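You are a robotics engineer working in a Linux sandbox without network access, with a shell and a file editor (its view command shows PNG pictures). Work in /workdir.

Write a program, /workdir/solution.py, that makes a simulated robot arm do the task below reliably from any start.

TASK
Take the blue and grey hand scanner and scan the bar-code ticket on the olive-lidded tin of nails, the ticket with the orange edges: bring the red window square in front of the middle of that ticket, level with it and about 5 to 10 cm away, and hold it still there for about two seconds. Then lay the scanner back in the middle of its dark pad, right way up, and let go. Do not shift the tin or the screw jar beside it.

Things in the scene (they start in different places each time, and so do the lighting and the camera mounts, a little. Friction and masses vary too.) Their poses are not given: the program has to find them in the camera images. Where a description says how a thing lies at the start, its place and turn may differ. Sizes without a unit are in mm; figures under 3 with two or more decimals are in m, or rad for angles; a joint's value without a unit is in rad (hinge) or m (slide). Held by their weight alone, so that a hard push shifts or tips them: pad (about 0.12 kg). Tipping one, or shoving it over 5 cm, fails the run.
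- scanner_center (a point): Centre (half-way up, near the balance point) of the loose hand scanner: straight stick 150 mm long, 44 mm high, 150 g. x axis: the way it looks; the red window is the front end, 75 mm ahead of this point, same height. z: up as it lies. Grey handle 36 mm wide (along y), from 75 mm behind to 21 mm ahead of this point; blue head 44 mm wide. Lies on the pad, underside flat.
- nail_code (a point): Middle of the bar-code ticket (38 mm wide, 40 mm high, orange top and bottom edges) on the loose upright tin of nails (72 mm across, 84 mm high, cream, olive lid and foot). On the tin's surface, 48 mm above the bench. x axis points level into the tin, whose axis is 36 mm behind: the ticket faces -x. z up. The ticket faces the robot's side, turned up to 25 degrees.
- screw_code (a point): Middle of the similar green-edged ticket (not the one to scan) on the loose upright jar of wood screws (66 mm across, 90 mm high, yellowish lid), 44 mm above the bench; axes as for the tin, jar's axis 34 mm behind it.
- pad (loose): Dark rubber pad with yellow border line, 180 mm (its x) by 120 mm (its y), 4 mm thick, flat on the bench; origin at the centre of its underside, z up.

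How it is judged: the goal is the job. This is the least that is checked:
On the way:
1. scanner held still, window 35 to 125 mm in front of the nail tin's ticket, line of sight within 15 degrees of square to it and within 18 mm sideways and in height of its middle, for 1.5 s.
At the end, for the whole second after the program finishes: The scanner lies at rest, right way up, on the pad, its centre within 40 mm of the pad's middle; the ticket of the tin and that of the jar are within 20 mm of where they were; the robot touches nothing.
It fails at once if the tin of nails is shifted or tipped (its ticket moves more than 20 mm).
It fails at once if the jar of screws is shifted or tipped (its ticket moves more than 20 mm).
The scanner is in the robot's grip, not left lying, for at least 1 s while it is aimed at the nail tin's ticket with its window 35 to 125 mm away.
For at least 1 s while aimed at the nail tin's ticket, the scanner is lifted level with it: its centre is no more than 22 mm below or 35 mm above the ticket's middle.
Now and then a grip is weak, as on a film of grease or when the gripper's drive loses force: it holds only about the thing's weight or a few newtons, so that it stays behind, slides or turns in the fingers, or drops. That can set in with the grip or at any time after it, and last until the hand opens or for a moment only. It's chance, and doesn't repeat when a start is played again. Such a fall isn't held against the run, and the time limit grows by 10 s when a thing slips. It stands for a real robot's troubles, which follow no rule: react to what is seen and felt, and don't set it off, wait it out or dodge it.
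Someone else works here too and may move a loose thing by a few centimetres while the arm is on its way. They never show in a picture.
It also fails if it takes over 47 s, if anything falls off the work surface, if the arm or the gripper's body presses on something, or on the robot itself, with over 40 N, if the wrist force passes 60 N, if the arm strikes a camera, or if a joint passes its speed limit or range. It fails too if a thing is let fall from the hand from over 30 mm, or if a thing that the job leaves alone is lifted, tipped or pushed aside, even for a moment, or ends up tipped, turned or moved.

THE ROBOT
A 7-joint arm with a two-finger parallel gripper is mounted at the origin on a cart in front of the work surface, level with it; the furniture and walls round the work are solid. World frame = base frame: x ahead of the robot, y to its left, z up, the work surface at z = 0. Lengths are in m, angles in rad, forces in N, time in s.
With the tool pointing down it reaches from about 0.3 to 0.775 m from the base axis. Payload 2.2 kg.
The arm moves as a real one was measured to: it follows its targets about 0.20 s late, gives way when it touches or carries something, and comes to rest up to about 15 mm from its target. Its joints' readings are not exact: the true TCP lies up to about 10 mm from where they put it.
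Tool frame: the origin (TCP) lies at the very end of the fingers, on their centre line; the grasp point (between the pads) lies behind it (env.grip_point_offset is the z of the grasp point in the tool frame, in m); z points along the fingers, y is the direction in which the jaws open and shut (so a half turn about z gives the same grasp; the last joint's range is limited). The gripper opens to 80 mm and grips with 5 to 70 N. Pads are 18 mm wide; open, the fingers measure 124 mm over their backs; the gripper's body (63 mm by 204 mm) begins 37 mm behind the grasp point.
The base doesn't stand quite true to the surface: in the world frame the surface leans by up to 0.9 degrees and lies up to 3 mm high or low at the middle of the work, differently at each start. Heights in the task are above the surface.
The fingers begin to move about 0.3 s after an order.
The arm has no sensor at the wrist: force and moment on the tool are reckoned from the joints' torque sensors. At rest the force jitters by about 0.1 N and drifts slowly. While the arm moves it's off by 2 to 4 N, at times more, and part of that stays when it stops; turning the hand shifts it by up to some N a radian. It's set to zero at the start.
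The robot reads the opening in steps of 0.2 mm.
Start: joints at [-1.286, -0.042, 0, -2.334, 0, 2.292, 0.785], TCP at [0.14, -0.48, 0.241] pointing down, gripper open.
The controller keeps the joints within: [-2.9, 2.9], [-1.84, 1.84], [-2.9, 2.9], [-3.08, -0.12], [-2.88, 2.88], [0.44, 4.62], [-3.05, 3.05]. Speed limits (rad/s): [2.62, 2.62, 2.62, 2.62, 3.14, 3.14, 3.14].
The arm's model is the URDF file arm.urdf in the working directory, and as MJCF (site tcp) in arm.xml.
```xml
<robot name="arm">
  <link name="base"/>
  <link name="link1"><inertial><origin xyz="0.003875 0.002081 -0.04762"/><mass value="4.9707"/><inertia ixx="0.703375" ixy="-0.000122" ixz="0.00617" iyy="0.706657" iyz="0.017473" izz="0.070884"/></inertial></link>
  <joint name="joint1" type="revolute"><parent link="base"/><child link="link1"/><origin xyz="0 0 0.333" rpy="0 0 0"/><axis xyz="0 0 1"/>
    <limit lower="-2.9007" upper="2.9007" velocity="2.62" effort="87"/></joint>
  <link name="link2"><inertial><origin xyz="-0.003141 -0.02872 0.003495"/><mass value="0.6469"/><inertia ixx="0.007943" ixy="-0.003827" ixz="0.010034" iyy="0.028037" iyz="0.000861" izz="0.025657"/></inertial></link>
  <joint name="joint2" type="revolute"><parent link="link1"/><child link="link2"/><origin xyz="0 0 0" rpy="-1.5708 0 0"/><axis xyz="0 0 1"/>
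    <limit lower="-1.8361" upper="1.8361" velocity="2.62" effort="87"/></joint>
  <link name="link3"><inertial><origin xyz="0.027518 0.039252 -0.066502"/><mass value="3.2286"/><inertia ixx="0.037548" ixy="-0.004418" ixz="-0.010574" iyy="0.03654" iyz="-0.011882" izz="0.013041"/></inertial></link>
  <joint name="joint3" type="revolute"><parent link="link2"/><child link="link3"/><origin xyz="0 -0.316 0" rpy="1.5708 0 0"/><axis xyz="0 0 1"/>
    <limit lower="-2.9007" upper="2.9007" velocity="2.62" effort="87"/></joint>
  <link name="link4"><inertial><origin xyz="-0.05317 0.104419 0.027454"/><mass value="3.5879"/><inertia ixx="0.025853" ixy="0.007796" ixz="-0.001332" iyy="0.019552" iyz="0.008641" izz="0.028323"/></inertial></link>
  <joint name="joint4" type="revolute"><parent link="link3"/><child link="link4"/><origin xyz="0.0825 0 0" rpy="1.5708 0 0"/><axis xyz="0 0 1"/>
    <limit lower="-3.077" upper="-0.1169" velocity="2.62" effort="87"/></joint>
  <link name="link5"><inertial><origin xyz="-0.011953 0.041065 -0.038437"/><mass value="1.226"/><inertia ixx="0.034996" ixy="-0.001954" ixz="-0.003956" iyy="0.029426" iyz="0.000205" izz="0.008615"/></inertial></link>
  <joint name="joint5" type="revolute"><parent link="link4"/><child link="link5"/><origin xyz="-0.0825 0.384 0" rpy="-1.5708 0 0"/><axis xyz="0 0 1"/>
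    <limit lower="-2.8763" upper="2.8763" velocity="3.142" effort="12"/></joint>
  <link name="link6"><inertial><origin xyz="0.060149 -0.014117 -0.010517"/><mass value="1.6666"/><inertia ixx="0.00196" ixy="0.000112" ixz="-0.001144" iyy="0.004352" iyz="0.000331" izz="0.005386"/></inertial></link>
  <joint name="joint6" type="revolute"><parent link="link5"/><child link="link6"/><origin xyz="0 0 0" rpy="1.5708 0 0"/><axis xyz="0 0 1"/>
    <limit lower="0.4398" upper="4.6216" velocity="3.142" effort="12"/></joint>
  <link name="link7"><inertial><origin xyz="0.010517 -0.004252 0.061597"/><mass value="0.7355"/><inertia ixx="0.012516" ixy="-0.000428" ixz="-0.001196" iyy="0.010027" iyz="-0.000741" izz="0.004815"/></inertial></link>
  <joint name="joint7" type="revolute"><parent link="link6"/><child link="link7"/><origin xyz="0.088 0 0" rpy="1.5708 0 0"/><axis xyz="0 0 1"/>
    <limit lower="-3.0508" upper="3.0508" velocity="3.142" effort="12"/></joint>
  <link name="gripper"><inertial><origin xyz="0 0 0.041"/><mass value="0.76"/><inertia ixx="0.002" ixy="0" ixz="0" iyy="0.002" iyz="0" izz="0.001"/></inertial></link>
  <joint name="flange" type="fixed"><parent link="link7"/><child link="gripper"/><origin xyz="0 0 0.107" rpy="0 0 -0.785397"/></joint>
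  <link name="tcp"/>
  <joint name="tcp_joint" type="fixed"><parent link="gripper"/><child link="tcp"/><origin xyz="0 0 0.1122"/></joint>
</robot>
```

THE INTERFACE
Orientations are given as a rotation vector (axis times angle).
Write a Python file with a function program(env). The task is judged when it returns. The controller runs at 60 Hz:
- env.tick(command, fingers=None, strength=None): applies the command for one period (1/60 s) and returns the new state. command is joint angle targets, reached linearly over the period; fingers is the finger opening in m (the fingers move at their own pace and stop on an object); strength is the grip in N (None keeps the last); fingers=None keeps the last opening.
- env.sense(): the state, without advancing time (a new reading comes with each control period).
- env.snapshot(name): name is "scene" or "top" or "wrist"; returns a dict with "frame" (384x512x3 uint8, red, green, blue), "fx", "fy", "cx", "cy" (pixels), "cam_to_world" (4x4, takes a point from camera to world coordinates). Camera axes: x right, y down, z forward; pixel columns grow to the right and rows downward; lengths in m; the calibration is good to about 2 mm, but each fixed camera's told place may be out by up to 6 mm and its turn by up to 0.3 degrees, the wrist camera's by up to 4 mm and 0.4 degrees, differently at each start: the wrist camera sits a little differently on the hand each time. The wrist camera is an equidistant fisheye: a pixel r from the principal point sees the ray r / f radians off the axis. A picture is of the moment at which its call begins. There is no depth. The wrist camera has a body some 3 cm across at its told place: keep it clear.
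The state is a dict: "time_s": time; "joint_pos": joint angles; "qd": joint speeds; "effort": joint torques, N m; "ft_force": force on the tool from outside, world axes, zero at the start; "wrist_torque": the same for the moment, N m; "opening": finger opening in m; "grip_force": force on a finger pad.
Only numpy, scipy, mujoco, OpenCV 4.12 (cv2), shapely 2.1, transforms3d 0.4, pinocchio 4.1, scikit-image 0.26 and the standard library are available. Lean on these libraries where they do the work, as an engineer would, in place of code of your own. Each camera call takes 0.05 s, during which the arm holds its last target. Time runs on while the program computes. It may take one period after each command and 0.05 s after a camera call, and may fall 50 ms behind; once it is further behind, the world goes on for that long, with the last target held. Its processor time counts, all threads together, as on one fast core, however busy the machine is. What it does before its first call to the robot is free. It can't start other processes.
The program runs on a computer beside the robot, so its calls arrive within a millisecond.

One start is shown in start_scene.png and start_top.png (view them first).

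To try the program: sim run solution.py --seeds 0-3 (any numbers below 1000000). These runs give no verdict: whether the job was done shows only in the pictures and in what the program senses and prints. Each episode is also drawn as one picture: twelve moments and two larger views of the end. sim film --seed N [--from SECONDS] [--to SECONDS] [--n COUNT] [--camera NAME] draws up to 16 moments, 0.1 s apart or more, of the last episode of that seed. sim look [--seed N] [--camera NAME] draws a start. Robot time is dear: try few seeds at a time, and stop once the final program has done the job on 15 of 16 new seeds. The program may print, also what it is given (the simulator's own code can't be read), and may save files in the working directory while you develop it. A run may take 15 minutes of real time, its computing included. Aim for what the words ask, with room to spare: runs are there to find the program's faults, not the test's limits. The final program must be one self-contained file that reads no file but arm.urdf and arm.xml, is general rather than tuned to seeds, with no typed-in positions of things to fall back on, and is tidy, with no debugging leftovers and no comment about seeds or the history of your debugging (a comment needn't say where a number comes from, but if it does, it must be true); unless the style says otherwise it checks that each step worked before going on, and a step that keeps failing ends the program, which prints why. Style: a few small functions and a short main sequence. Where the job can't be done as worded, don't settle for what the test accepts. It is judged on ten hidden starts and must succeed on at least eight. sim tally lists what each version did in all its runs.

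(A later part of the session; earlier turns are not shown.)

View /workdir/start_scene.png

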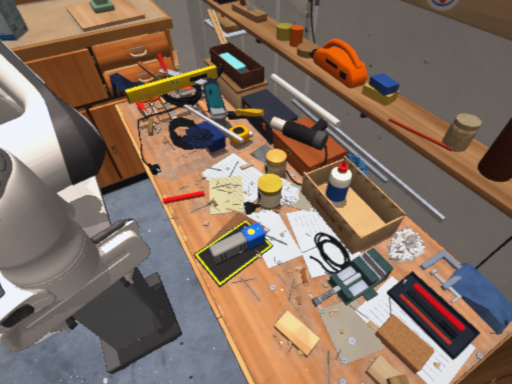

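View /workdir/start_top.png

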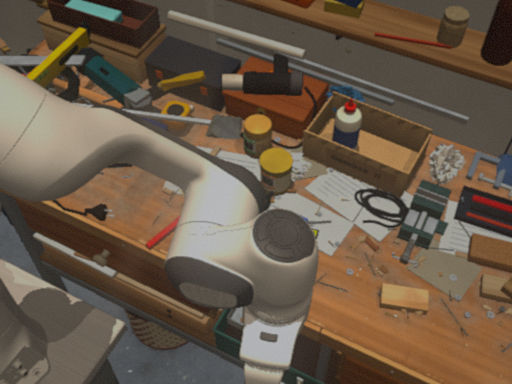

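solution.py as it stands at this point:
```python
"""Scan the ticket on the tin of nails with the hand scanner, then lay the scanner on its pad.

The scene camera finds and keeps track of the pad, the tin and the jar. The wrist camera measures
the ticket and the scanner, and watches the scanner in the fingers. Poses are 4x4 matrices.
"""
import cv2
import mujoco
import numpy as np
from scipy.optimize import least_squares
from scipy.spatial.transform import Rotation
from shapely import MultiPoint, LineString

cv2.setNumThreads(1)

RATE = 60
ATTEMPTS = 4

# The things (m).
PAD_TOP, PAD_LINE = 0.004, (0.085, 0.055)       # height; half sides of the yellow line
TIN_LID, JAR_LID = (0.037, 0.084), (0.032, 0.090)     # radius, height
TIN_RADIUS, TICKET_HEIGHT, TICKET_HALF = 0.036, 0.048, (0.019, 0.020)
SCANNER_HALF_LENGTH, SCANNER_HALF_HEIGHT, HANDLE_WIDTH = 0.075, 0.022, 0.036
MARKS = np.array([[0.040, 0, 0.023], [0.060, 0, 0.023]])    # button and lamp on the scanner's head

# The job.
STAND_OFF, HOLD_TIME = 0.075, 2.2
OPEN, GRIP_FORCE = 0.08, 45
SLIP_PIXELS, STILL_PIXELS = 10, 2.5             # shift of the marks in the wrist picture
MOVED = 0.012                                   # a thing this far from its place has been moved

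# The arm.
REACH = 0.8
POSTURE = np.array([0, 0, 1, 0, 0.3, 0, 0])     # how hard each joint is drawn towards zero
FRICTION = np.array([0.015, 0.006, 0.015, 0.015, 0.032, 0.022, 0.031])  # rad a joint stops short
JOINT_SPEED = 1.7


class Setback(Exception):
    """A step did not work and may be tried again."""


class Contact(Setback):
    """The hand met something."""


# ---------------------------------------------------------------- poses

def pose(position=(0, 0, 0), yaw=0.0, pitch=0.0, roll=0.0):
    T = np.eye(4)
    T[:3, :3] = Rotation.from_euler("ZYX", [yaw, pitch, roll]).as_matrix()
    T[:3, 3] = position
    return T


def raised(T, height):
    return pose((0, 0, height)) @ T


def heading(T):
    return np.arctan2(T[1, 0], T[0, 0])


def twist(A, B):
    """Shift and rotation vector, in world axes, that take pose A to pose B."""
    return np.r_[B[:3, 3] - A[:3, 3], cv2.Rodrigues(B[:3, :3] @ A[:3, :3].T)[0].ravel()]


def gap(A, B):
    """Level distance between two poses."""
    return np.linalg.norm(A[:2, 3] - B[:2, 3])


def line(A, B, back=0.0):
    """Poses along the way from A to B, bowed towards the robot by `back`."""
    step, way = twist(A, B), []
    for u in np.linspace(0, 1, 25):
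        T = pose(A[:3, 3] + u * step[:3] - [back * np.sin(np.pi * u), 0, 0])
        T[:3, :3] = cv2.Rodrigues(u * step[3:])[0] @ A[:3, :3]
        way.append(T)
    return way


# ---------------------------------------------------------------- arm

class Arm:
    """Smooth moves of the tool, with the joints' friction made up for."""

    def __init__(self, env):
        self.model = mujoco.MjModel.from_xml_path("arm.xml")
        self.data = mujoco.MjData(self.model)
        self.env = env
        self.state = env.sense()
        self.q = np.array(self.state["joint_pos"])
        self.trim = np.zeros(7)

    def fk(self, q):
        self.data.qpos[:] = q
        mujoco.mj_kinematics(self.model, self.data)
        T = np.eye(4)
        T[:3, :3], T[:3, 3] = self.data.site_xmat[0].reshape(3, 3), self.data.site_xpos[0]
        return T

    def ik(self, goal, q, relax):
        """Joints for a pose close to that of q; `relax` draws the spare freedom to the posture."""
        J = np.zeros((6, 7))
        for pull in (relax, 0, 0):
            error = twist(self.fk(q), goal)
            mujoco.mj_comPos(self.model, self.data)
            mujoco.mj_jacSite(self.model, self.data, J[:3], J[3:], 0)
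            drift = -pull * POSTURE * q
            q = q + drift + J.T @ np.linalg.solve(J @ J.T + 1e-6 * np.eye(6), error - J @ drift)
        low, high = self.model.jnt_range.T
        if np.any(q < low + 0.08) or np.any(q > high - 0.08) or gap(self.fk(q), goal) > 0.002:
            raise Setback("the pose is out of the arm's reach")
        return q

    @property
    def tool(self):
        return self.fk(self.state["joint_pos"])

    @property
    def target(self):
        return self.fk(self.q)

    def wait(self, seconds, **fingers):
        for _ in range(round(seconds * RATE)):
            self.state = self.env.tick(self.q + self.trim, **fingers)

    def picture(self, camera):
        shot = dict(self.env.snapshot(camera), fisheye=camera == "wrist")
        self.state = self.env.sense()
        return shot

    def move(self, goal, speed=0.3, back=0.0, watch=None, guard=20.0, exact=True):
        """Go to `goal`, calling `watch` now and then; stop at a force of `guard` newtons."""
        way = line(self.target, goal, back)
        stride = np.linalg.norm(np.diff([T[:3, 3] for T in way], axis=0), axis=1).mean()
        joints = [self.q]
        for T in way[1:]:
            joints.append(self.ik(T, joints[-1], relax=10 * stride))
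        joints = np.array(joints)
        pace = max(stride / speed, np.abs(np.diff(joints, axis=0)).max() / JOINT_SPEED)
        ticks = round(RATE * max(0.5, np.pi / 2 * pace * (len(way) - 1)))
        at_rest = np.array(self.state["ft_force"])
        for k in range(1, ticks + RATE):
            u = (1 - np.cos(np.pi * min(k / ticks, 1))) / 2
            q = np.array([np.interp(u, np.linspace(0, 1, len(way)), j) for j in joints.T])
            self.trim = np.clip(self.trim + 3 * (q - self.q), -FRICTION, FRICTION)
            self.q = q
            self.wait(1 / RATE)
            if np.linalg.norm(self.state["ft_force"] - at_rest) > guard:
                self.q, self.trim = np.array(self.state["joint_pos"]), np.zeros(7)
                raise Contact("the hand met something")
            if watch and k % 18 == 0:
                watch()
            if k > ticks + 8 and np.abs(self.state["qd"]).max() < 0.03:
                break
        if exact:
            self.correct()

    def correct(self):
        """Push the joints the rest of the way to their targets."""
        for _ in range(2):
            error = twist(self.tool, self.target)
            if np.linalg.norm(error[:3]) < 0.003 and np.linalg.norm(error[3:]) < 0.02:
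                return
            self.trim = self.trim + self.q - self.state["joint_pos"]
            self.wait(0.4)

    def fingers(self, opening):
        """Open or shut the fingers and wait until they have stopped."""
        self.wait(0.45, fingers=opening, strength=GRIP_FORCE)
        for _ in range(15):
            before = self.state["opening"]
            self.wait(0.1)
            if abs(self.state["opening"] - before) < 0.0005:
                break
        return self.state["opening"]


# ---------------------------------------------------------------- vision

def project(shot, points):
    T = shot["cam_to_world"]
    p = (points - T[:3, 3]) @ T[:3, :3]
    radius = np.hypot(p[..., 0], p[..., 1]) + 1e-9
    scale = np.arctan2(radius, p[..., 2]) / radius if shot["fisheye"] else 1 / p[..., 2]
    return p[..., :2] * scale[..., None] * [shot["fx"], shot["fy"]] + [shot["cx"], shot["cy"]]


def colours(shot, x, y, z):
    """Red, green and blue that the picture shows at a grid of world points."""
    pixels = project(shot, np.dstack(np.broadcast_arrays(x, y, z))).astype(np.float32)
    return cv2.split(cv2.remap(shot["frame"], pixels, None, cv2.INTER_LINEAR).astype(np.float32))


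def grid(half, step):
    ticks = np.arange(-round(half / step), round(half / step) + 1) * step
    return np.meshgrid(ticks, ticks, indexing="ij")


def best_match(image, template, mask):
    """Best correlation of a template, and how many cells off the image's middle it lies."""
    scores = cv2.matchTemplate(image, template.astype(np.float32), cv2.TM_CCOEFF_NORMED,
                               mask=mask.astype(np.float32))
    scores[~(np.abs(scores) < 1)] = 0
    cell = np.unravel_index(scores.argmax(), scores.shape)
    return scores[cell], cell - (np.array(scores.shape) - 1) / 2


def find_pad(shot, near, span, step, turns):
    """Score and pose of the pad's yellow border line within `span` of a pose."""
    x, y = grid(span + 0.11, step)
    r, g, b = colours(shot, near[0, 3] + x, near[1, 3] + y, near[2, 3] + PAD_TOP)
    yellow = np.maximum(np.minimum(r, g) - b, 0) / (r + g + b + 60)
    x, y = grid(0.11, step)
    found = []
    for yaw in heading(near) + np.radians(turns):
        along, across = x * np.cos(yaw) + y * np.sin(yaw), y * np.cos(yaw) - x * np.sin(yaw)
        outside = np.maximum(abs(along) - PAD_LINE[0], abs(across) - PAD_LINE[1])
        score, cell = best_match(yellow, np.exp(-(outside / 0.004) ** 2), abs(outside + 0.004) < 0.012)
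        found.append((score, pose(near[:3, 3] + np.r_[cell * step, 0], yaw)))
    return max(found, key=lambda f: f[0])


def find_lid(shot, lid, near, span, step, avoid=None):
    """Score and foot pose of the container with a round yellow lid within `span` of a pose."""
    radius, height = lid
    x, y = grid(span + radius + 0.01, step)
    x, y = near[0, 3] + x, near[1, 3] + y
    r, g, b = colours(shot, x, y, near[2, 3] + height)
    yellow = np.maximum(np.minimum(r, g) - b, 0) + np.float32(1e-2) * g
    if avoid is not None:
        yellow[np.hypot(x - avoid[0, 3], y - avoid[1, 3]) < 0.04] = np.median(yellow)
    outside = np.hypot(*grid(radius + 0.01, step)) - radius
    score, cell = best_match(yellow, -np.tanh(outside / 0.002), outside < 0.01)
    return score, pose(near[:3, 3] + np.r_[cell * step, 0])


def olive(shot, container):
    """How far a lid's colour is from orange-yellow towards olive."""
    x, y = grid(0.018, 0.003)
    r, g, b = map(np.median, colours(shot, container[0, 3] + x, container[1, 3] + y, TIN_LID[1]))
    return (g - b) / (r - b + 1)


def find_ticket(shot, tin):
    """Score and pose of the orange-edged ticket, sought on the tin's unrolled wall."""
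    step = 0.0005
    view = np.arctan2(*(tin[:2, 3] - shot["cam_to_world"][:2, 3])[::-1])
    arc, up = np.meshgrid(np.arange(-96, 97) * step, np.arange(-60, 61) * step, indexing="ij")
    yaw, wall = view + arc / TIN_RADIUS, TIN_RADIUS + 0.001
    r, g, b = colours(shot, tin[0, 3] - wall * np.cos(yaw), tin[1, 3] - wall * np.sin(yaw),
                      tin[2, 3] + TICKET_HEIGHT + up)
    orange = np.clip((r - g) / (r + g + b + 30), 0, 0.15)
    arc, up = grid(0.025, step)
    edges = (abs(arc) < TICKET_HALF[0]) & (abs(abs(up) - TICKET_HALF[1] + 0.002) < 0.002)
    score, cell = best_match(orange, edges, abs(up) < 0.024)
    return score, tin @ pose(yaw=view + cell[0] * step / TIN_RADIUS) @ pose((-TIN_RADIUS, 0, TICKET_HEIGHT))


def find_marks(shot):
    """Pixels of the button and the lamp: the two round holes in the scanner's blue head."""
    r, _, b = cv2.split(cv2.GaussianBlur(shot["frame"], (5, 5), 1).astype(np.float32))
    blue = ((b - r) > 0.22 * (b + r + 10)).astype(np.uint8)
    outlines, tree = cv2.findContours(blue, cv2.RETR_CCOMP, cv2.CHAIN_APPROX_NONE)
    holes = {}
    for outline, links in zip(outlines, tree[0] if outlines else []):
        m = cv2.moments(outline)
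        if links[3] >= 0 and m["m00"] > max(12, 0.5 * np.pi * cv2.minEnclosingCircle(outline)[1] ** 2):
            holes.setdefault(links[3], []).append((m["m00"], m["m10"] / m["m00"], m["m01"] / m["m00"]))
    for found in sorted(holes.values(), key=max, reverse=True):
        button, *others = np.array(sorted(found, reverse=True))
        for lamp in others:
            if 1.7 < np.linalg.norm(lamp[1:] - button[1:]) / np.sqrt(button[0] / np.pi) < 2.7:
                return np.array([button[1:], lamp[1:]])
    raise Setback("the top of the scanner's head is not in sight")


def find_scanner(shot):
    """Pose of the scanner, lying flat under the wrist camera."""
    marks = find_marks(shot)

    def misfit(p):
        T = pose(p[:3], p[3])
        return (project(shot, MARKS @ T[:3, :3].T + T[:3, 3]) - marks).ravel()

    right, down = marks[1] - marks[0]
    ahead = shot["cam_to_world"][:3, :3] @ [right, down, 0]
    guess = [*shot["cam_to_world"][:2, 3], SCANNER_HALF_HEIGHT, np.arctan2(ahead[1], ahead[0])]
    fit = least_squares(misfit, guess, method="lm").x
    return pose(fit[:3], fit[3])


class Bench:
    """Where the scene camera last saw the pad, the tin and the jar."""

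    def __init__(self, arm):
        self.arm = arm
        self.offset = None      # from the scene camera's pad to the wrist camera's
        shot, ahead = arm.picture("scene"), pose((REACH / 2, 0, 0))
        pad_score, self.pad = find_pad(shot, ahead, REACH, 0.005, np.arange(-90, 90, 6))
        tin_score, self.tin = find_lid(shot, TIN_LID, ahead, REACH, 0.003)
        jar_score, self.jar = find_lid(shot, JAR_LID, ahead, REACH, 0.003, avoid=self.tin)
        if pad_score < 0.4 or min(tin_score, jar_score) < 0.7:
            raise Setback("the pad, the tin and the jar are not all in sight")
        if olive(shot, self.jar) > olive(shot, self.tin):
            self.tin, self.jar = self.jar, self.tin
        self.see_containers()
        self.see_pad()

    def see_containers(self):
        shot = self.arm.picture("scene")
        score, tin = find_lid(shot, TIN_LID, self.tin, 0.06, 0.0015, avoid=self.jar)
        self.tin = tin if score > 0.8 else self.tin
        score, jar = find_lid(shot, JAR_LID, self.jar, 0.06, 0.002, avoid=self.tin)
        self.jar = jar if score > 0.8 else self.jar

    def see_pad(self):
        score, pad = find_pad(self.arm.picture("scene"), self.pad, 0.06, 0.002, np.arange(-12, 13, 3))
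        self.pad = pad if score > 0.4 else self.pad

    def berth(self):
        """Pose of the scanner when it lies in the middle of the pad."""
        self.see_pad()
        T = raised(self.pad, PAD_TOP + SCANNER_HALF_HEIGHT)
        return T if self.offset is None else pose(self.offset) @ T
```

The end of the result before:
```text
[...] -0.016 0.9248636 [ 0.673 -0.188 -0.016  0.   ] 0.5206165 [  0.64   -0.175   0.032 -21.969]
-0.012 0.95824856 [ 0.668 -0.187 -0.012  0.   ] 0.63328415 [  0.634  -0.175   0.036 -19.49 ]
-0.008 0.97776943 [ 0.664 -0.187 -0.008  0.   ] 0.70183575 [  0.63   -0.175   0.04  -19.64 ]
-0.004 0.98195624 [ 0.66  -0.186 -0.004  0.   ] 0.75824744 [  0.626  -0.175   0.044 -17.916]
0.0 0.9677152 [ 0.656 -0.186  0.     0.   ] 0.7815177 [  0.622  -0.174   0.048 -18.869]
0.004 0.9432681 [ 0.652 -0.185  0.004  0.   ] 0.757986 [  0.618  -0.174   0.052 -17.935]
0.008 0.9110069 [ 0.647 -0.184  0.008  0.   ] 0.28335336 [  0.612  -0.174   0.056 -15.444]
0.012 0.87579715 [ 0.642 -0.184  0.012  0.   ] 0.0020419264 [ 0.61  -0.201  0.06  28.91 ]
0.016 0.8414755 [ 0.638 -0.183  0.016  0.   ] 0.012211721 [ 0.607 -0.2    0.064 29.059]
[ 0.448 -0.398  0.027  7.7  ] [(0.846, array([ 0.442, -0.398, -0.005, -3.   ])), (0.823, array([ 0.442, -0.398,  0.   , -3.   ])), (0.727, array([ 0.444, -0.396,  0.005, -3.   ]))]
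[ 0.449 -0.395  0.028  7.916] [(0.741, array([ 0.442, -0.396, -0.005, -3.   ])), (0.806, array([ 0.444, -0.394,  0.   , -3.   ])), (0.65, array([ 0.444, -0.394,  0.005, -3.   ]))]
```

```bash
cd /workdir; cat > dev/a5.py <<'E'
import pickle,sys,time; sys.path.insert(0,'.')
from solution import *
L={s['seed']:s for s in pickle.load(open('data/looks.pkl','rb'))}
x,y=grid(.18,.001); rows=[]
for sd in (10,16,5,27):
    s=L[sd]; r,g,b=colours(s,.52+x,-.36+y,.004); ye=np.maximum(np.minimum(r,g)-b,0)/(r+g+b+60)
    rows.append(np.vstack([np.dstack([b,g,r]),np.dstack([ye*900]*3),np.dstack(colours(s,.52+x,-.36+y,.048)[::-1])]))
cv2.imwrite('pics/m.png',np.clip(np.hstack(rows),0,255).astype(np.uint8))
E
python3 dev/a5.py
```

View /workdir/pics/m.png

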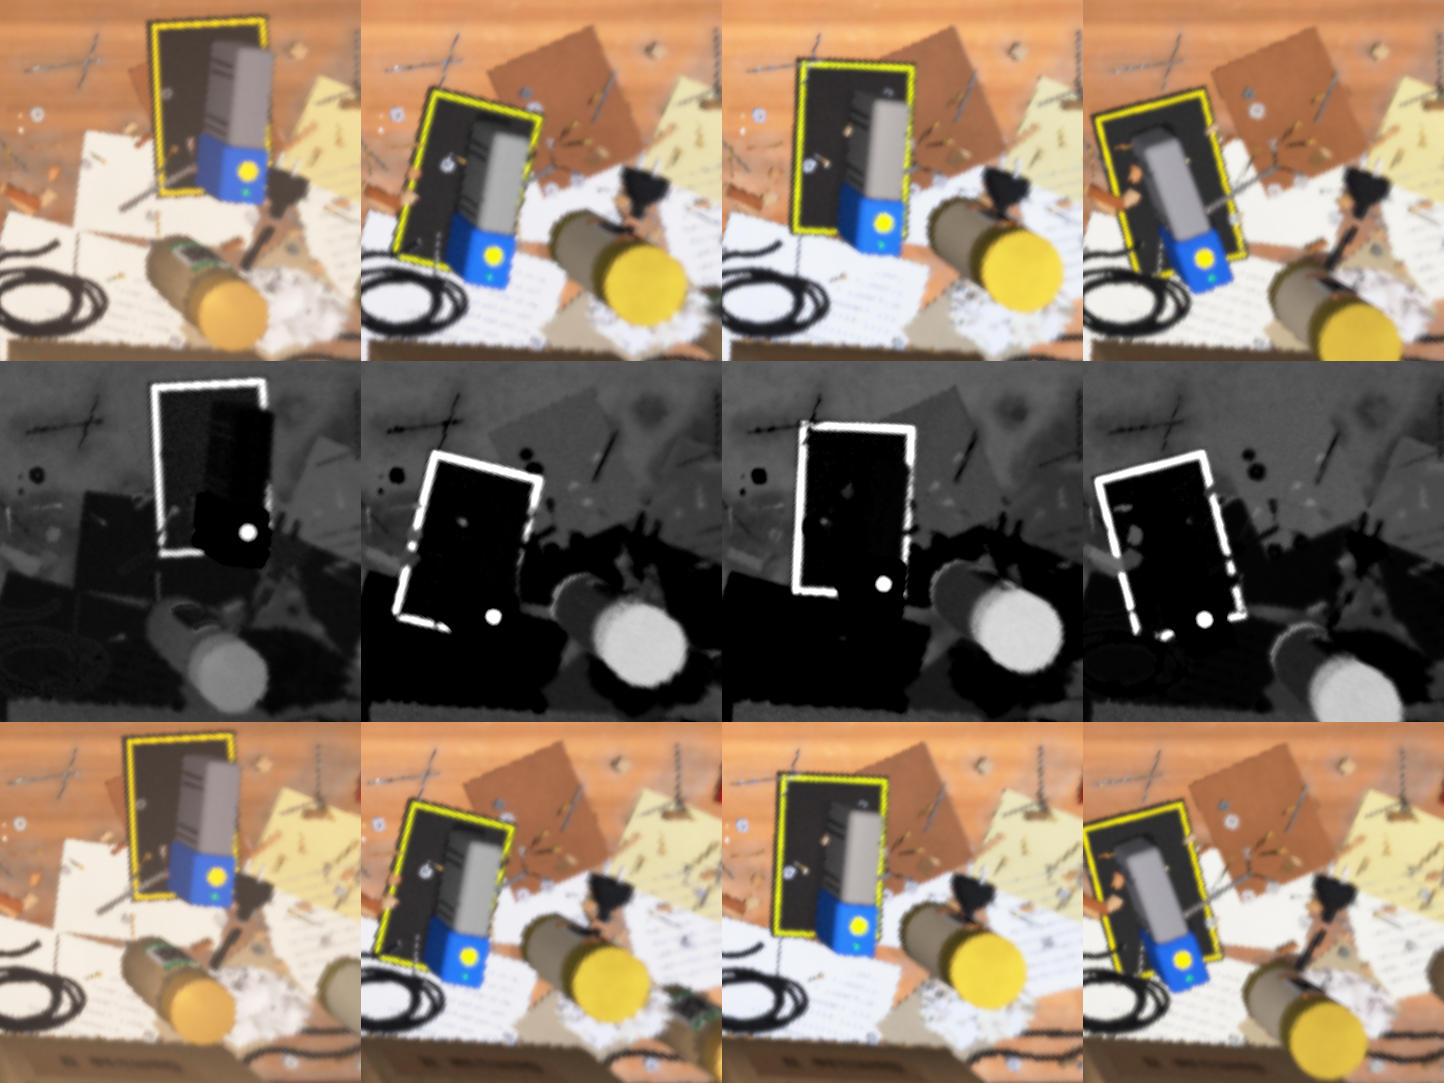

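```bash
cd /workdir; python3 - <<'E'
s=open('solution.py').read()
s=s.replace("from shapely import MultiPoint, LineString\n","")
s=s.replace("(0.037, 0.084), (0.032, 0.090)     #","(0.0375, 0.084), (0.032, 0.090)    #")
s=s.replace("SCANNER_HALF_LENGTH, SCANNER_HALF_HEIGHT, HANDLE_WIDTH = 0.075, 0.022, 0.036\n","SCANNER_HALF, HANDLE_WIDTH = (0.075, 0.022, 0.022), 0.036\n")
s=s.replace("SCANNER_HALF_HEIGHT","SCANNER_HALF[2]")
s=s.replace("REACH = 0.8\n","REACH = 0.8\nHAND_HALF = (0.032, 0.102)                      # the gripper's body, seen from above\n")
a=s.index("def best_match"); b=s.index("def find_lid")
s=s[:a]+'''def peak(scores):
    """Highest score, and how many cells off the middle it lies."""
    cell = np.unravel_index(scores.argmax(), scores.shape)
    return scores[cell], cell - (np.array(scores.shape) - 1) / 2


def best_match(image, template, mask):
    scores = cv2.matchTemplate(image, np.float32(template), cv2.TM_CCOEFF_NORMED, mask=np.float32(mask))
    return peak(np.where(np.abs(scores) < 1, scores, 0))


def find_pad(shot, near, span, step, turns):
    """Score and pose of the pad, a yellow line round a dark field, within `span` of a pose."""
    x, y = grid(span + 0.11, step)
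    r, g, b = colours(shot, near[0, 3] + x, near[1, 3] + y, near[2, 3] + PAD_TOP)
    yellow = np.clip(10 * (np.minimum(r, g) - b) / (r + g + b + 60) - 1, 0, 1)
    image = np.dstack([yellow, np.clip((110 - r) / 30, 0, 1)])
    x, y = grid(0.11, step)
    found = []
    for yaw in heading(near) + np.radians(turns):
        along, across = x * np.cos(yaw) + y * np.sin(yaw), y * np.cos(yaw) - x * np.sin(yaw)
        outside = np.maximum(abs(along) - PAD_LINE[0], abs(across) - PAD_LINE[1])
        border, field = np.exp(-(outside / 0.004) ** 2), outside < -0.008
        border, field = border / border.sum(), field / field.sum()
        template = np.float32(np.dstack([border - field, 0.15 * field]))
        score, cell = peak(cv2.matchTemplate(image, template, cv2.TM_CCORR))
        found.append((score, pose(near[:3, 3] + np.r_[cell * step, 0], yaw)))
    return max(found, key=lambda f: f[0])


'''+s[b:]
s=s[:s.index("class Bench")]+'''class Bench:
    """Where the scene camera last saw the pad, the tin and the jar."""

    def __init__(self, arm):
        self.arm = arm
        self.to_arm = np.eye(4)     # from the scene camera's places to the wrist camera's
        shot, ahead = arm.picture("scene"), pose((REACH / 2, 0, 0))
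        pad_score, self.pad = find_pad(shot, ahead, REACH, 0.005, np.arange(-90, 90, 6))
        tin_score, self.tin = find_lid(shot, TIN_LID, ahead, REACH, 0.003)
        jar_score, self.jar = find_lid(shot, JAR_LID, ahead, REACH, 0.003, avoid=self.tin)
        if pad_score < PAD_SEEN or min(tin_score, jar_score) < LID_SEEN:
            raise Setback("the pad, the tin and the jar are not all in sight")
        if olive(shot, self.jar) > olive(shot, self.tin):
            self.tin, self.jar = self.jar, self.tin

    def see_containers(self):
        shot = self.arm.picture("scene")
        score, tin = find_lid(shot, TIN_LID, self.tin, 0.07, 0.002, avoid=self.jar)
        self.tin = tin if score > LID_SEEN else self.tin
        score, jar = find_lid(shot, JAR_LID, self.jar, 0.07, 0.002, avoid=self.tin)
        self.jar = jar if score > LID_SEEN else self.jar

    def berth(self):
        """Look for the pad; the pose of a scanner lying in its middle."""
        score, pad = find_pad(self.arm.picture("scene"), self.pad, 0.07, 0.002, np.arange(-15, 16, 3))
        self.pad = pad if score > PAD_SEEN else self.pad
        return self.to_arm @ raised(self.pad, PAD_TOP + SCANNER_HALF[2])

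    def clearance(self, hand, grip=None):
        """Level distance from the tin and the jar to the hand, and to the scanner if it is held."""
        parts = [(hand, HAND_HALF)] + ([] if grip is None else [(hand @ grip, SCANNER_HALF[:2])])
        return min(np.linalg.norm(np.maximum(abs(np.linalg.solve(T, self.to_arm @ foot[:, 3])[:2]) - half, 0)) - lid[0]
                   for T, half in parts for foot, lid in ((self.tin, TIN_LID), (self.jar, JAR_LID)))


def roomy(choices, clearance, wanted=0.02):
    """The first of the choices that leaves the room wanted, or else the one that leaves most."""
    best = max(choices, key=lambda choice: min(clearance(choice), wanted))
    if clearance(best) < 0.004:
        raise Setback("the tin or the jar is in the way")
    return best


# ---------------------------------------------------------------- steps

def read_ticket(arm, bench):
    """Look at the tin from the robot's side; the ticket's pose relative to the tin's foot."""
    for _ in range(3):
        bench.see_containers()
        arm.move(pose(bench.tin[:3, 3]) @ TICKET_VIEW, speed=0.5, exact=False)
        shot = arm.picture("wrist")
        bench.see_containers()
        _, tin = find_lid(shot, TIN_LID, bench.tin, 0.04, 0.002)
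        lid_score, tin = max((find_lid(shot, TIN_LID, raised(tin, dz), 0.025, 0.001)
                              for dz in np.arange(-0.014, 0.015, 0.002)), key=lambda f: f[0])
        ticket_score, ticket = find_ticket(shot, tin)
        if lid_score > LID_SEEN and ticket_score > TICKET_SEEN:
            bench.to_arm = tin @ np.linalg.inv(bench.tin)
            return ticket
    raise Setback("no orange-edged ticket is to be seen on the tin")


def ticket_moved(bench, ticket):
    return gap(bench.to_arm @ bench.tin, ticket @ pose((TIN_RADIUS, 0, 0))) > MOVED


def look_down(arm, place):
    """Pose of the scanner, seen from above the place where it should lie."""
    for height in (0.10, 0.20):
        arm.move(raised(place, height) @ DOWN, speed=0.4, exact=False)
        try:
            return find_scanner(arm.picture("wrist"))
        except Setback as setback:
            reason = setback
    raise reason


def pick_up(arm, bench, scanner):
    """Grip the handle near the balance point; the scanner's pose in the tool frame, and its watch."""
    bench.see_containers()
    holds = [pose((-back, 0, -0.006), np.radians(turn)) @ DOWN
             for turn in (0, 8, -8, 16, -16, 24, -24) for back in (0, 0.009, 0.018)]
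    hold = roomy(holds, lambda hold: bench.clearance(scanner @ hold))

    def still_there():
        seen = find_scanner(arm.picture("wrist"))
        if gap(seen, scanner) > MOVED:
            raise Setback("the scanner was moved")
        return seen

    arm.move(raised(scanner @ hold, 0.05))
    scanner = still_there()
    arm.move(scanner @ hold, speed=0.1, watch=still_there, guard=12)
    if abs(arm.fingers(0) - HANDLE_WIDTH) > 0.004:
        raise Setback("the fingers did not close on the handle")
    shot = arm.picture("wrist")
    return Grip(arm, shot)


class Grip:
    """How the scanner sat in the fingers when they closed."""

    def __init__(self, arm, shot):
        self.arm = arm
        self.marks = find_marks(shot)
        self.scanner = np.linalg.inv(arm.tool) @ find_scanner(shot)
        self.pick_height = arm.tool[2, 3]

    def hand_for(self, scanner):
        return scanner @ np.linalg.inv(self.scanner)

    def check(self):
        marks = find_marks(self.arm.picture("wrist"))
        if np.abs(marks - self.marks).max() > SLIP_PIXELS:
            raise Setback("the scanner slipped in the fingers")
        return marks


def carry(arm, bench, grip, scanner):
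    """Take the scanner level to a pose, swinging wide of the tin and the jar."""
    start, goal = arm.target, grip.hand_for(scanner)

    def room(back):
        return min(bench.clearance(T, grip.scanner) for T in line(start, goal, back)[2:-2:2])

    arm.move(goal, speed=0.25, back=roomy(np.arange(0, 0.09, 0.02), room, wanted=0.03), watch=grip.check)
    grip.check()


def scan(arm, bench, grip, ticket):
    """Hold the window still in front of the ticket; false if the tin turns out to have been moved."""
    bench.see_containers()
    if ticket_moved(bench, ticket):
        return False
    carry(arm, bench, grip, ticket @ pose((-STAND_OFF - SCANNER_HALF[0], 0, 0)))
    marks, since = grip.check(), arm.state["time_s"]
    while arm.state["time_s"] - since < HOLD_TIME:
        arm.wait(0.15)
        bench.see_containers()
        if ticket_moved(bench, ticket):
            return False
        now = grip.check()
        if np.abs(now - marks).max() > STILL_PIXELS:
            marks, since = now, arm.state["time_s"]
    return True


def carry_to_pad(arm, bench, grip):
    """Bring the scanner over the middle of the pad, following the pad if it is moved."""
    for _ in range(3):
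        berth, scanner = bench.berth(), arm.target @ grip.scanner
        if gap(berth, scanner) < 0.006:
            return
        berth[2, 3] = scanner[2, 3]
        turned = [berth @ pose(yaw=np.radians(turn)) for turn in (0, 10, -10, 20, -20, 30, -30)]
        carry(arm, bench, grip, roomy(turned, lambda T: bench.clearance(grip.hand_for(T), grip.scanner)))


def set_down(arm, grip):
    """Lower the scanner until it rests, and let go."""
    with suppress(Contact):
        arm.move(raised(arm.target, grip.pick_height - 0.007 - arm.target[2, 3]), speed=0.05, guard=7, exact=False)


def let_go(arm):
    if arm.fingers(OPEN) < OPEN - 0.01:
        raise Setback("the fingers did not open")
    arm.move(raised(arm.target, 0.06), exact=False)
'''
open('solution.py','w').write(s)
E
cat > dev/k1.py <<'E'
import pickle,sys,time; sys.path.insert(0,'.')
src=open('solution.py').read().replace('from scipy.optimize','PAD_SEEN=.3;LID_SEEN=.7\nfrom scipy.optimize'); exec(src)
np.set_printoptions(precision=3,suppress=True,linewidth=160)
P=lambda T:np.r_[T[:3,3],np.degrees(heading(T))]
L=pickle.load(open('data/looks.pkl','rb'))
for s in L:
    t=time.process_time(); a,pad=find_pad(s,pose((.4,0,0)),REACH,0.005,np.arange(-90,90,6)); t=time.process_time()-t
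    a2,pad=find_pad(s,pad,.07,.002,np.arange(-15,16,3)); print(s['seed'],np.array([a,a2,t]),P(pad))
X=np.array([[-0.0008,-0.9353,-0.3538,0.0762],[1,-0.0008,0,-0.0156],[-0.0003,-0.3538,0.9353,-0.0915],[0,0,0,1]])
for spin in (-.6,-.9,-1.2):
  for tilt in (.35,.45,.55):
    R=pose(pitch=-tilt)@pose(yaw=spin,roll=np.pi); c=(R@X)[:3,3]; R[:3,3]=np.array([-.17,0,.23])-c
    s=dict(cam_to_world=R@X,fisheye=True,fx=312,fy=312,cx=256,cy=192)
    a=np.linspace(0,7,50); pts=np.vstack([np.c_[r*np.cos(a),r*np.sin(a),0*a+z] for r,z in((.075,.084),(.06,.02))]); u=project(s,pts)
    print(spin,tilt,R[:3,3],u.min(0),u.max(0))
E
OMP_NUM_THREADS=1 python3 dev/k1.py
```

```text
2 [0.741 0.765 0.31 ] [ 0.447 -0.385  0.    -3.   ]
3 [0.61  0.652 0.314] [ 0.417 -0.35   0.    -3.   ]
4 [0.628 0.695 0.311] [ 0.485 -0.313  0.    -3.   ]
5 [0.603 0.697 0.299] [ 0.49  -0.408  0.    -3.   ]
6 [0.573 0.659 0.305] [  0.455  -0.462   0.    -21.   ]
7 [0.682 0.777 0.315] [ 0.422 -0.443  0.    -9.   ]
8 [0.665 0.705 0.315] [  0.442  -0.39    0.    -12.   ]
9 [0.549 0.598 0.305] [  0.427  -0.355   0.    -21.   ]
10 [0.527 0.524 0.317] [  0.71    0.498   0.    -87.   ]
11 [0.717 0.733 0.316] [ 0.522 -0.435  0.     6.   ]
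12 [0.838 0.877 0.318] [  0.43   -0.445   0.    -15.   ]
13 [0.625 0.671 0.307] [  0.452  -0.368   0.    -18.   ]
14 [0.579 0.603 0.317] [ 0.457 -0.328  0.     6.   ]
15 [0.717 0.733 0.302] [ 0.46  -0.325  0.     3.   ]
16 [0.554 0.598 0.317] [  0.527  -0.435   0.    -15.   ]
17 [0.606 0.624 0.313] [  0.428  -0.353   0.    -18.   ]
18 [0.682 0.69  0.311] [ 0.423 -0.395  0.    15.   ]
19 [0.711 0.764 0.308] [ 0.425 -0.413  0.    -3.   ]
20 [0.652 0.716 0.313] [ 0.468 -0.375  0.    -9.   ]
21 [0.768 0.762 0.317] [ 0.46 -0.39  0.   18.  ]
22 [0.736 0.715 0.321] [ 0.447 -0.422  0.     0.   ]
23 [0.704 0.732 0.322] [  0.437  -0.34    0.    -18.   ]
24 [0.71  0.717 0.336] [ 0.49  -0.385  0.    18.   ]
25 [0.703 0.752 0.341] [ 0.43  -0.417  0.    -6.   ]
26 [0.702 0.73  0.327] [ 0.493 -0.335  0.    18.   ]
27 [0.589 0.694 0.318] [ 0.527 -0.453  0.    15.   ]
28 [0.622 0.631 0.311] [ 0.428 -0.42   0.    12.   ]
29 [0.758 0.785 0.288] [ 0.498 -0.395  0.    18.   ]
30 [0.702 0.746 0.295] [ 0.473 -0.455  0.    15.   ]
31 [0.676 0.706 0.308] [ 0.445 -0.388  0.     9.   ]
32 [0.641 0.726 0.316] [ 0.47  -0.353  0.     3.   ]
33 [0.692 0.79  0.325] [  0.447  -0.458   0.    -15.   ]
34 [0.608 0.646 0.319] [ 0.432 -0.388  0.    12.   ]
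35 [0.726 0.771 0.317] [ 0.498 -0.413  0.    18.   ]
36 [0.81  0.806 0.313] [ 0.49  -0.385  0.     6.   ]
37 [0.538 0.566 0.311] [ 0.438 -0.353  0.    -9.   ]
38 [0.696 0.801 0.326] [ 0.46  -0.397  0.     9.   ]
39 [0.639 0.74  0.323] [  0.507  -0.402   0.    -12.   ]
40 [0.828 0.833 0.308] [ 0.425 -0.43   0.     6.   ]
41 [0.704 0.753 0.32 ] [ 0.437 -0.367  0.    -6.   ]
42 [0.753 0.749 0.33 ] [ 0.487 -0.415  0.     6.   ]
43 [0.68  0.77  0.322] [ 0.455 -0.337  0.    -9.   ]
44 [0.712 0.763 0.313] [ 0.425 -0.322  0.    18.   ]
45 [0.642 0.7   0.308] [ 0.45  -0.423  0.     9.   ]
46 [0.626 0.633 0.306] [ 0.44  -0.327  0.    12.   ]
47 [0.67  0.718 0.309] [ 0.455 -0.428  0.     3.   ]
48 [0.749 0.793 0.331] [ 0.438 -0.428  0.     0.   ]
49 [0.59  0.604 0.328] [ 0.48 -0.38  0.   -6.  ]
-0.6 0.35 [-0.206  0.03   0.119] [  69.664 -120.363] [275.837  62.251]
-0.6 0.45 [-0.195  0.03   0.116] [ 90.717 -94.813] [292.985  86.711]
-0.6 0.55 [-0.183  0.03   0.115] [111.109 -69.169] [310.085 111.537]
-0.9 0.35 [-0.195  0.05   0.124] [  50.441 -100.165] [241.226  96.164]
-0.9 0.45 [-0.184  0.05   0.122] [ 77.71  -81.435] [266.523 111.297]
-0.9 0.55 [-0.173  0.05   0.121] [104.304 -62.472] [291.542 127.249]
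-1.2 0.35 [-0.178  0.065  0.13 ] [ 40.568 -69.639] [222.08  141.294]
-1.2 0.45 [-0.168  0.065  0.129] [ 71.508 -59.53 ] [252.236 147.884]
-1.2 0.55 [-0.158  0.065  0.13 ] [102.05  -49.062] [282.167 155.497]
```

```bash
cd /workdir; python3 - <<'E'
s=open('solution.py').read()
s=s.replace('''    r, g, b = colours(shot, near[0, 3] + x, near[1, 3] + y, near[2, 3] + PAD_TOP)
    yellow = np.clip(10 * (np.minimum(r, g) - b) / (r + g + b + 60) - 1, 0, 1)
''','''    x, y = near[0, 3] + x, near[1, 3] + y
    r, g, b = colours(shot, x, y, PAD_TOP)
    yellow = np.clip(10 * (np.minimum(r, g) - b) / (r + g + b + 60) - 1, 0, 1) * (np.hypot(x, y) < REACH)
    yellow = cv2.morphologyEx(yellow, cv2.MORPH_TOPHAT, np.ones((round(0.008 / step) * 2 + 1,) * 2))
''').replace("[border - field, 0.15 * field]","[border, 0.15 * field]").replace("        border, field = border / border.sum(), field / field.sum()\n","").replace("[border, 0.15 * field]","[border / border.sum(), 0.15 * field / field.sum()]")
open('solution.py','w').write(s)
s=open('dev/k1.py').read()
s=s.replace("print(s['seed'],np.array([a,a2,t]),P(pad))","s2=dict(s); s2['frame']=cv2.circle(s['frame'].copy(),tuple(project(s,pad[:3,3]).astype(int).tolist()),45,(200,140,100),-1); a3,_=find_pad(s2,pose((.4,0,0)),REACH,0.005,np.arange(-90,90,6)); print(s['seed'],np.array([a,a2,a3]),P(pad))").replace("(-.6,-.9,-1.2)","(-1.5,-1.8,-2.1)").replace("(.35,.45,.55)","(.25,.35,.45)")
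open('dev/k1.py','w').write(s)
E
OMP_NUM_THREADS=1 python3 dev/k1.py
```

```text
2 [0.753 0.778 0.333] [ 0.447 -0.385  0.    -3.   ]
3 [0.623 0.666 0.279] [ 0.417 -0.35   0.    -3.   ]
4 [0.628 0.696 0.258] [ 0.485 -0.313  0.    -3.   ]
5 [0.615 0.71  0.283] [ 0.49  -0.408  0.    -3.   ]
6 [0.59  0.672 0.255] [  0.455  -0.462   0.    -21.   ]
7 [0.702 0.792 0.292] [ 0.422 -0.443  0.    -9.   ]
8 [0.68  0.719 0.284] [  0.442  -0.39    0.    -12.   ]
9 [0.564 0.612 0.302] [  0.427  -0.355   0.    -21.   ]
10 [0.472 0.561 0.279] [ 0.447 -0.328  0.     3.   ]
11 [0.733 0.747 0.321] [ 0.522 -0.435  0.     6.   ]
12 [0.856 0.892 0.26 ] [  0.43   -0.445   0.    -15.   ]
13 [0.638 0.684 0.301] [  0.452  -0.368   0.    -18.   ]
14 [0.593 0.615 0.263] [ 0.457 -0.328  0.     6.   ]
15 [0.728 0.744 0.31 ] [ 0.46  -0.325  0.     3.   ]
16 [0.57  0.608 0.301] [  0.527  -0.435   0.    -15.   ]
17 [0.621 0.638 0.319] [  0.428  -0.353   0.    -18.   ]
18 [0.693 0.702 0.269] [ 0.425 -0.395  0.    15.   ]
19 [0.726 0.778 0.259] [ 0.425 -0.413  0.    -3.   ]
20 [0.667 0.731 0.303] [ 0.468 -0.375  0.    -9.   ]
21 [0.781 0.776 0.273] [ 0.46 -0.39  0.   18.  ]
22 [0.747 0.728 0.275] [ 0.447 -0.422  0.     0.   ]
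23 [0.716 0.744 0.304] [  0.437  -0.34    0.    -18.   ]
24 [0.722 0.73  0.32 ] [ 0.49  -0.385  0.    18.   ]
25 [0.717 0.767 0.313] [ 0.43  -0.417  0.    -6.   ]
26 [0.72  0.746 0.309] [ 0.493 -0.335  0.    18.   ]
27 [0.604 0.701 0.269] [ 0.527 -0.453  0.    15.   ]
28 [0.634 0.644 0.26 ] [ 0.428 -0.42   0.    12.   ]
29 [0.77  0.795 0.271] [ 0.498 -0.395  0.    18.   ]
30 [0.718 0.761 0.274] [ 0.473 -0.455  0.    15.   ]
31 [0.689 0.719 0.293] [ 0.445 -0.388  0.     9.   ]
32 [0.656 0.738 0.283] [ 0.47  -0.353  0.     3.   ]
33 [0.709 0.804 0.3  ] [  0.447  -0.458   0.    -15.   ]
34 [0.621 0.659 0.249] [ 0.432 -0.388  0.    12.   ]
35 [0.744 0.786 0.311] [ 0.498 -0.413  0.    18.   ]
36 [0.819 0.815 0.335] [ 0.49  -0.385  0.     6.   ]
37 [0.551 0.579 0.26 ] [ 0.438 -0.353  0.    -9.   ]
38 [0.722 0.815 0.277] [ 0.46  -0.397  0.     9.   ]
39 [0.655 0.753 0.253] [  0.507  -0.402   0.    -12.   ]
40 [0.842 0.848 0.283] [ 0.425 -0.43   0.     6.   ]
41 [0.722 0.767 0.251] [ 0.437 -0.367  0.    -6.   ]
42 [0.763 0.762 0.274] [ 0.487 -0.415  0.     6.   ]
43 [0.696 0.784 0.268] [ 0.455 -0.337  0.    -9.   ]
44 [0.722 0.773 0.273] [ 0.425 -0.322  0.    18.   ]
45 [0.654 0.714 0.285] [ 0.45  -0.423  0.     9.   ]
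46 [0.639 0.646 0.254] [ 0.44  -0.327  0.    12.   ]
47 [0.683 0.732 0.267] [ 0.455 -0.428  0.     3.   ]
48 [0.762 0.807 0.251] [ 0.438 -0.428  0.     0.   ]
49 [0.604 0.618 0.259] [ 0.48 -0.38  0.   -6.  ]
-1.5 0.25 [-0.168  0.075  0.136] [  5.946 -30.488] [181.816 188.452]
-1.5 0.35 [-0.158  0.075  0.137] [ 37.838 -30.285] [213.71 184.77]
-1.5 0.45 [-0.149  0.075  0.138] [ 69.762 -29.654] [245.588 182.217]
-1.8 0.25 [-0.145  0.078  0.142] [11.039 23.163] [187.295 234.376]
-1.8 0.35 [-0.137  0.078  0.145] [41.204 13.943] [217.671 222.569]
-1.8 0.45 [-0.128  0.078  0.149] [71.563  5.116] [248.252 211.759]
-2.1 0.25 [-0.123  0.074  0.148] [25.531 76.63 ] [206.078 271.538]
-2.1 0.35 [-0.115  0.074  0.153] [51.497 59.154] [232.303 252.463]
-2.1 0.45 [-0.108  0.074  0.158] [77.684 41.951] [258.937 234.135]
```

```bash
cd /workdir; python3 - <<'E'
s=open('solution.py').read()
s=s.replace("import cv2\n","from contextlib import suppress\n\nimport cv2\n",1).replace("ATTEMPTS = 4","ATTEMPTS = 6")
s=s.replace("MOVED = 0.012 ","PAD_SEEN, LID_SEEN, TICKET_SEEN = 0.38, 0.72, 0.4     # least scores of a true match\nHOVER = 0.13                                    # height at which the fingers clear everything\nMOVED = 0.012 ")
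s=s.replace("JOINT_SPEED = 1.7","JOINT_SPEED = np.array([1.5, 1.5, 1.5, 1.5, 2.0, 2.0, 2.0])")
s=s.replace("np.abs(np.diff(joints, axis=0)).max() / JOINT_SPEED)","np.abs(np.diff(joints, axis=0) / JOINT_SPEED).max())")
s=s.replace("        ticks = round(RATE * max(0.5,","        if pace < 1e-4:\n            return\n        ticks = round(RATE * max(0.5,")
s=s.replace('''def heading(T):''','''def at_height(T, height):
    return raised(T, height - T[2, 3])


def heading(T):''')
s=s.replace('''# ---------------------------------------------------------------- arm
''','''DOWN = pose(roll=np.pi)     # the tool pointing down, the wrist camera ahead of it
TICKET_VIEW = pose((-0.134, 0.077, 0.146), pitch=-0.3) @ pose(yaw=-1.9) @ DOWN    # from the tin's foot


# ---------------------------------------------------------------- arm
''')
s=s.replace('''    """Pose of the scanner, seen from above the place where it should lie."""
    for height in (0.10, 0.20):
        arm.move(raised(place, height) @ DOWN, speed=0.4, exact=False)''','''    """Pose of the scanner, seen with the hand above the place where it should lie."""
    for height in (HOVER, 2 * HOVER):
        arm.move(at_height(place, height), speed=0.4, exact=False)''')
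s=s.replace('''    """Grip the handle near the balance point; the scanner's pose in the tool frame, and its watch."""
    bench.see_containers()
''','''    """Grip the handle at the balance point, or further back and askew if the hand needs the room."""
''').replace('''    shot = arm.picture("wrist")
    return Grip(arm, shot)''','''    return Grip(arm)''').replace('''arm, shot):
        self.arm = arm
''','''arm):
        shot = arm.picture("wrist")
        self.arm = arm
''')
s=s[:s.index("def set_down")]+'''def lift(arm, grip, ticket):
    """Raise the scanner level with the ticket."""
    arm.move(raised(arm.target, ticket[2, 3] - (arm.target @ grip.scanner)[2, 3]), speed=0.06, exact=False)
    grip.check()


def set_down(arm, grip):
    """Lower the scanner until it is felt to rest."""
    with suppress(Contact):
        arm.move(at_height(arm.target, grip.pick_height - 0.007), speed=0.04, guard=7, exact=False)


def let_go(arm):
    if arm.fingers(OPEN) < OPEN - 0.01:
        raise Setback("the fingers did not open")
    arm.move(at_height(arm.target, HOVER), speed=0.25, exact=False)


# ---------------------------------------------------------------- main sequence

def job(arm):
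    bench = Bench(arm)
    ticket, scanned = read_ticket(arm, bench), False
    place = bench.berth() @ DOWN
    for _ in range(ATTEMPTS):
        if not scanned and ticket_moved(bench, ticket):
            print("The tin was moved: reading its ticket again.")
            ticket = read_ticket(arm, bench)
        scanner, grip = look_down(arm, place), None
        if scanned and gap(scanner, bench.berth()) < 0.02:
            return
        bench.see_containers()
        if not scanned and ticket_moved(bench, ticket):
            continue
        try:
            grip = pick_up(arm, bench, scanner)
            lift(arm, grip, ticket)
            scanned = scanned or scan(arm, bench, grip, ticket)
            carry_to_pad(arm, bench, grip)
        except Setback as setback:
            print(f"Trying again: {setback}.")
        if grip:
            set_down(arm, grip)
        let_go(arm)
        place = arm.target
    raise Setback("too many attempts have failed")


def program(env):
    try:
        job(Arm(env))
        print("The ticket is scanned and the scanner is back on its pad.")
    except Setback as setback:
        print(f"Stopped: {setback}.")
'''
open('solution.py','w').write(s)
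E
cat > dev/tail.py <<'E'

# ======== development logging ========
import pickle, os, functools
_program = program
def program(env):
    np.set_printoptions(precision=3, suppress=True, linewidth=170)
    log, shots, ev = [], [], []
    P = lambda T: np.r_[T[:3, 3] * 1e3, np.degrees(heading(T))].round(1)
    class E:
        def sense(s): return env.sense()
        def tick(s, q, **k):
            st = env.tick(q, **k); log.append((np.array(q), st)); return st
        def snapshot(s, n):
            t = env.sense(); d = env.snapshot(n); shots.append((n, t, d)); return d
    def wrap(name):
        f = globals()[name]
        def g(*a, **k):
            t = env.sense()['time_s']; r = 'raised'
            try:
                r = f(*a, **k); return r
            finally:
                st = env.sense()
                out = P(r) if isinstance(r, np.ndarray) else ((r.scanner[:3, 3] * 1e3).round(1), round(np.degrees(heading(r.scanner)),1), r.marks.ravel(), st['opening']) if isinstance(r, Grip) else r
                extra = ''
                if name == 'read_ticket': extra = P(a[1].to_arm)
                if name == 'scan':
                    extra = (np.linalg.inv(a[3]) @ a[0].tool @ a[2].scanner); ev.append(('aim', st['time_s'], a[3], a[0].tool @ a[2].scanner, a[1].to_arm @ a[1].tin)); extra = P(extra)
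                    shots.append(('top', st, env.snapshot('top')))
                if name == 'set_down': extra = (a[0].tool[2,3]-a[1].pick_height)*1e3, st['ft_force']
                print(f"{t:5.2f}-{st['time_s']:5.2f} {name}", out, extra); ev.append((name, t, st['time_s']))
        globals()[name] = g
    for n in 'read_ticket look_down pick_up lift scan carry_to_pad set_down let_go'.split(): wrap(n)
    sc = {}
    def score(name):
        f = globals()[name]
        def g(*a, **k):
            r = f(*a, **k); key = (name, a[0]['fisheye'], a[1] if name == 'find_lid' else 0)
            sc.setdefault(key, []).append((round(env.sense()['time_s'],1), round(float(r[0]), 2), P(r[1]))); return r
        globals()[name] = g
    for n in 'find_pad find_lid find_ticket'.split(): score(n)
    try: _program(E())
    finally:
        for k, v in sc.items():
            if k[1]: print(k, 'best', max(x[1] for x in v))
            else: print(k, 'min', min(x[1] for x in v), 'first', v[0][2], 'last', v[-1][2], 'spread', np.ptp([x[2][:2] for x in v], axis=0))
        tag = f"{int(shots[0][2]['cam_to_world'][0,3]*1e6)}"; print('log', tag)
        pickle.dump((log, shots, ev, sc), open(f'data/r_{tag}.pkl', 'wb'))
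E
cat > dev/go.sh <<'E'
cd /workdir; cat solution.py dev/tail.py > dev/logged.py; sim run dev/logged.py --seeds $1
E
cat > dev/k2.py <<'E'
import sys; sys.path.insert(0,'.')
from solution import *
np.set_printoptions(precision=2,suppress=True,linewidth=160)
class Env:
    def __init__(s): s.q=np.array([-1.286,-0.042,0,-2.334,0,2.292,0.785]); s.t=0; s.Q=[]
    def sense(s): return dict(joint_pos=s.q,qd=np.zeros(7),ft_force=np.zeros(3),time_s=s.t)
    def tick(s,q,**k): s.q=q; s.t+=1/60; s.Q.append(q); return s.sense()
for tin in ((.56,-.05),(.69,-.05),(.56,-.42),(.69,-.42)):
  for pad in ((.39,-.28,.5),(.55,-.5,-.5)):
    e=Env(); a=Arm(e); a.move(pose((*tin,0))@TICKET_VIEW,speed=.5,exact=False); t1=e.t; q1=a.q
    a.move(pose((*pad[:2],.13),pad[2])@DOWN,speed=.4,exact=False); print(tin,pad,round(t1,1),round(e.t,1),q1,a.q,np.abs(np.diff(e.Q,axis=0)).max(0)*60)
E
python3 dev/k2.py
```

```text
(0.56, -0.05) (0.39, -0.28, 0.5) 4.1 8.5 [-0.36 -0.09  0.45 -2.83  0.09  3.06  2.7 ] [-0.46  0.13 -0.16 -2.47  0.04  2.6  -0.37] [0.62 0.3  0.49 0.39 0.85 0.41 1.17]
(0.56, -0.05) (0.55, -0.5, -0.5) 4.1 7.7 [-0.36 -0.09  0.45 -2.83  0.09  3.06  2.7 ] [-0.73  0.82 -0.01 -1.32  0.01  2.14  0.54] [0.62 0.45 0.6  0.77 0.85 0.41 1.13]
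(0.69, -0.05) (0.39, -0.28, 0.5) 2.6 6.2 [-0.07  0.22  0.1  -2.41 -0.14  2.93  2.85] [-0.66  0.13  0.03 -2.47 -0.01  2.6  -0.33] [0.89 0.56 0.52 0.48 1.17 0.58 1.57]
(0.69, -0.05) (0.55, -0.5, -0.5) 2.6 5.7 [-0.07  0.22  0.1  -2.41 -0.14  2.93  2.85] [-0.77  0.82  0.04 -1.32 -0.03  2.14  0.56] [0.89 0.56 0.46 0.73 1.17 0.58 1.52]
(0.56, -0.42) (0.39, -0.28, 0.5) 1.2 3.1 [-0.84  0.21  0.16 -2.38  0.46  2.78  1.58] [-0.9   0.14  0.27 -2.47 -0.07  2.6  -0.29] [0.74 0.5  0.38 0.51 0.72 0.83 1.58]
(0.56, -0.42) (0.55, -0.5, -0.5) 1.2 2.8 [-0.84  0.21  0.16 -2.38  0.46  2.78  1.58] [-0.81  0.83  0.1  -1.32 -0.09  2.14  0.59] [0.74 0.67 0.38 1.17 1.   0.83 1.22]
(0.69, -0.42) (0.39, -0.28, 0.5) 1.5 3.7 [-0.67  0.44  0.11 -2.02  0.27  2.7   1.87] [-0.89  0.14  0.26 -2.47 -0.07  2.6  -0.29] [0.75 0.65 0.45 0.55 0.53 0.53 1.72]
(0.69, -0.42) (0.55, -0.5, -0.5) 1.5 2.8 [-0.67  0.44  0.11 -2.02  0.27  2.7   1.87] [-0.83  0.83  0.12 -1.32 -0.11  2.14  0.6 ] [0.75 0.65 0.36 1.07 0.91 1.01 1.83]
```

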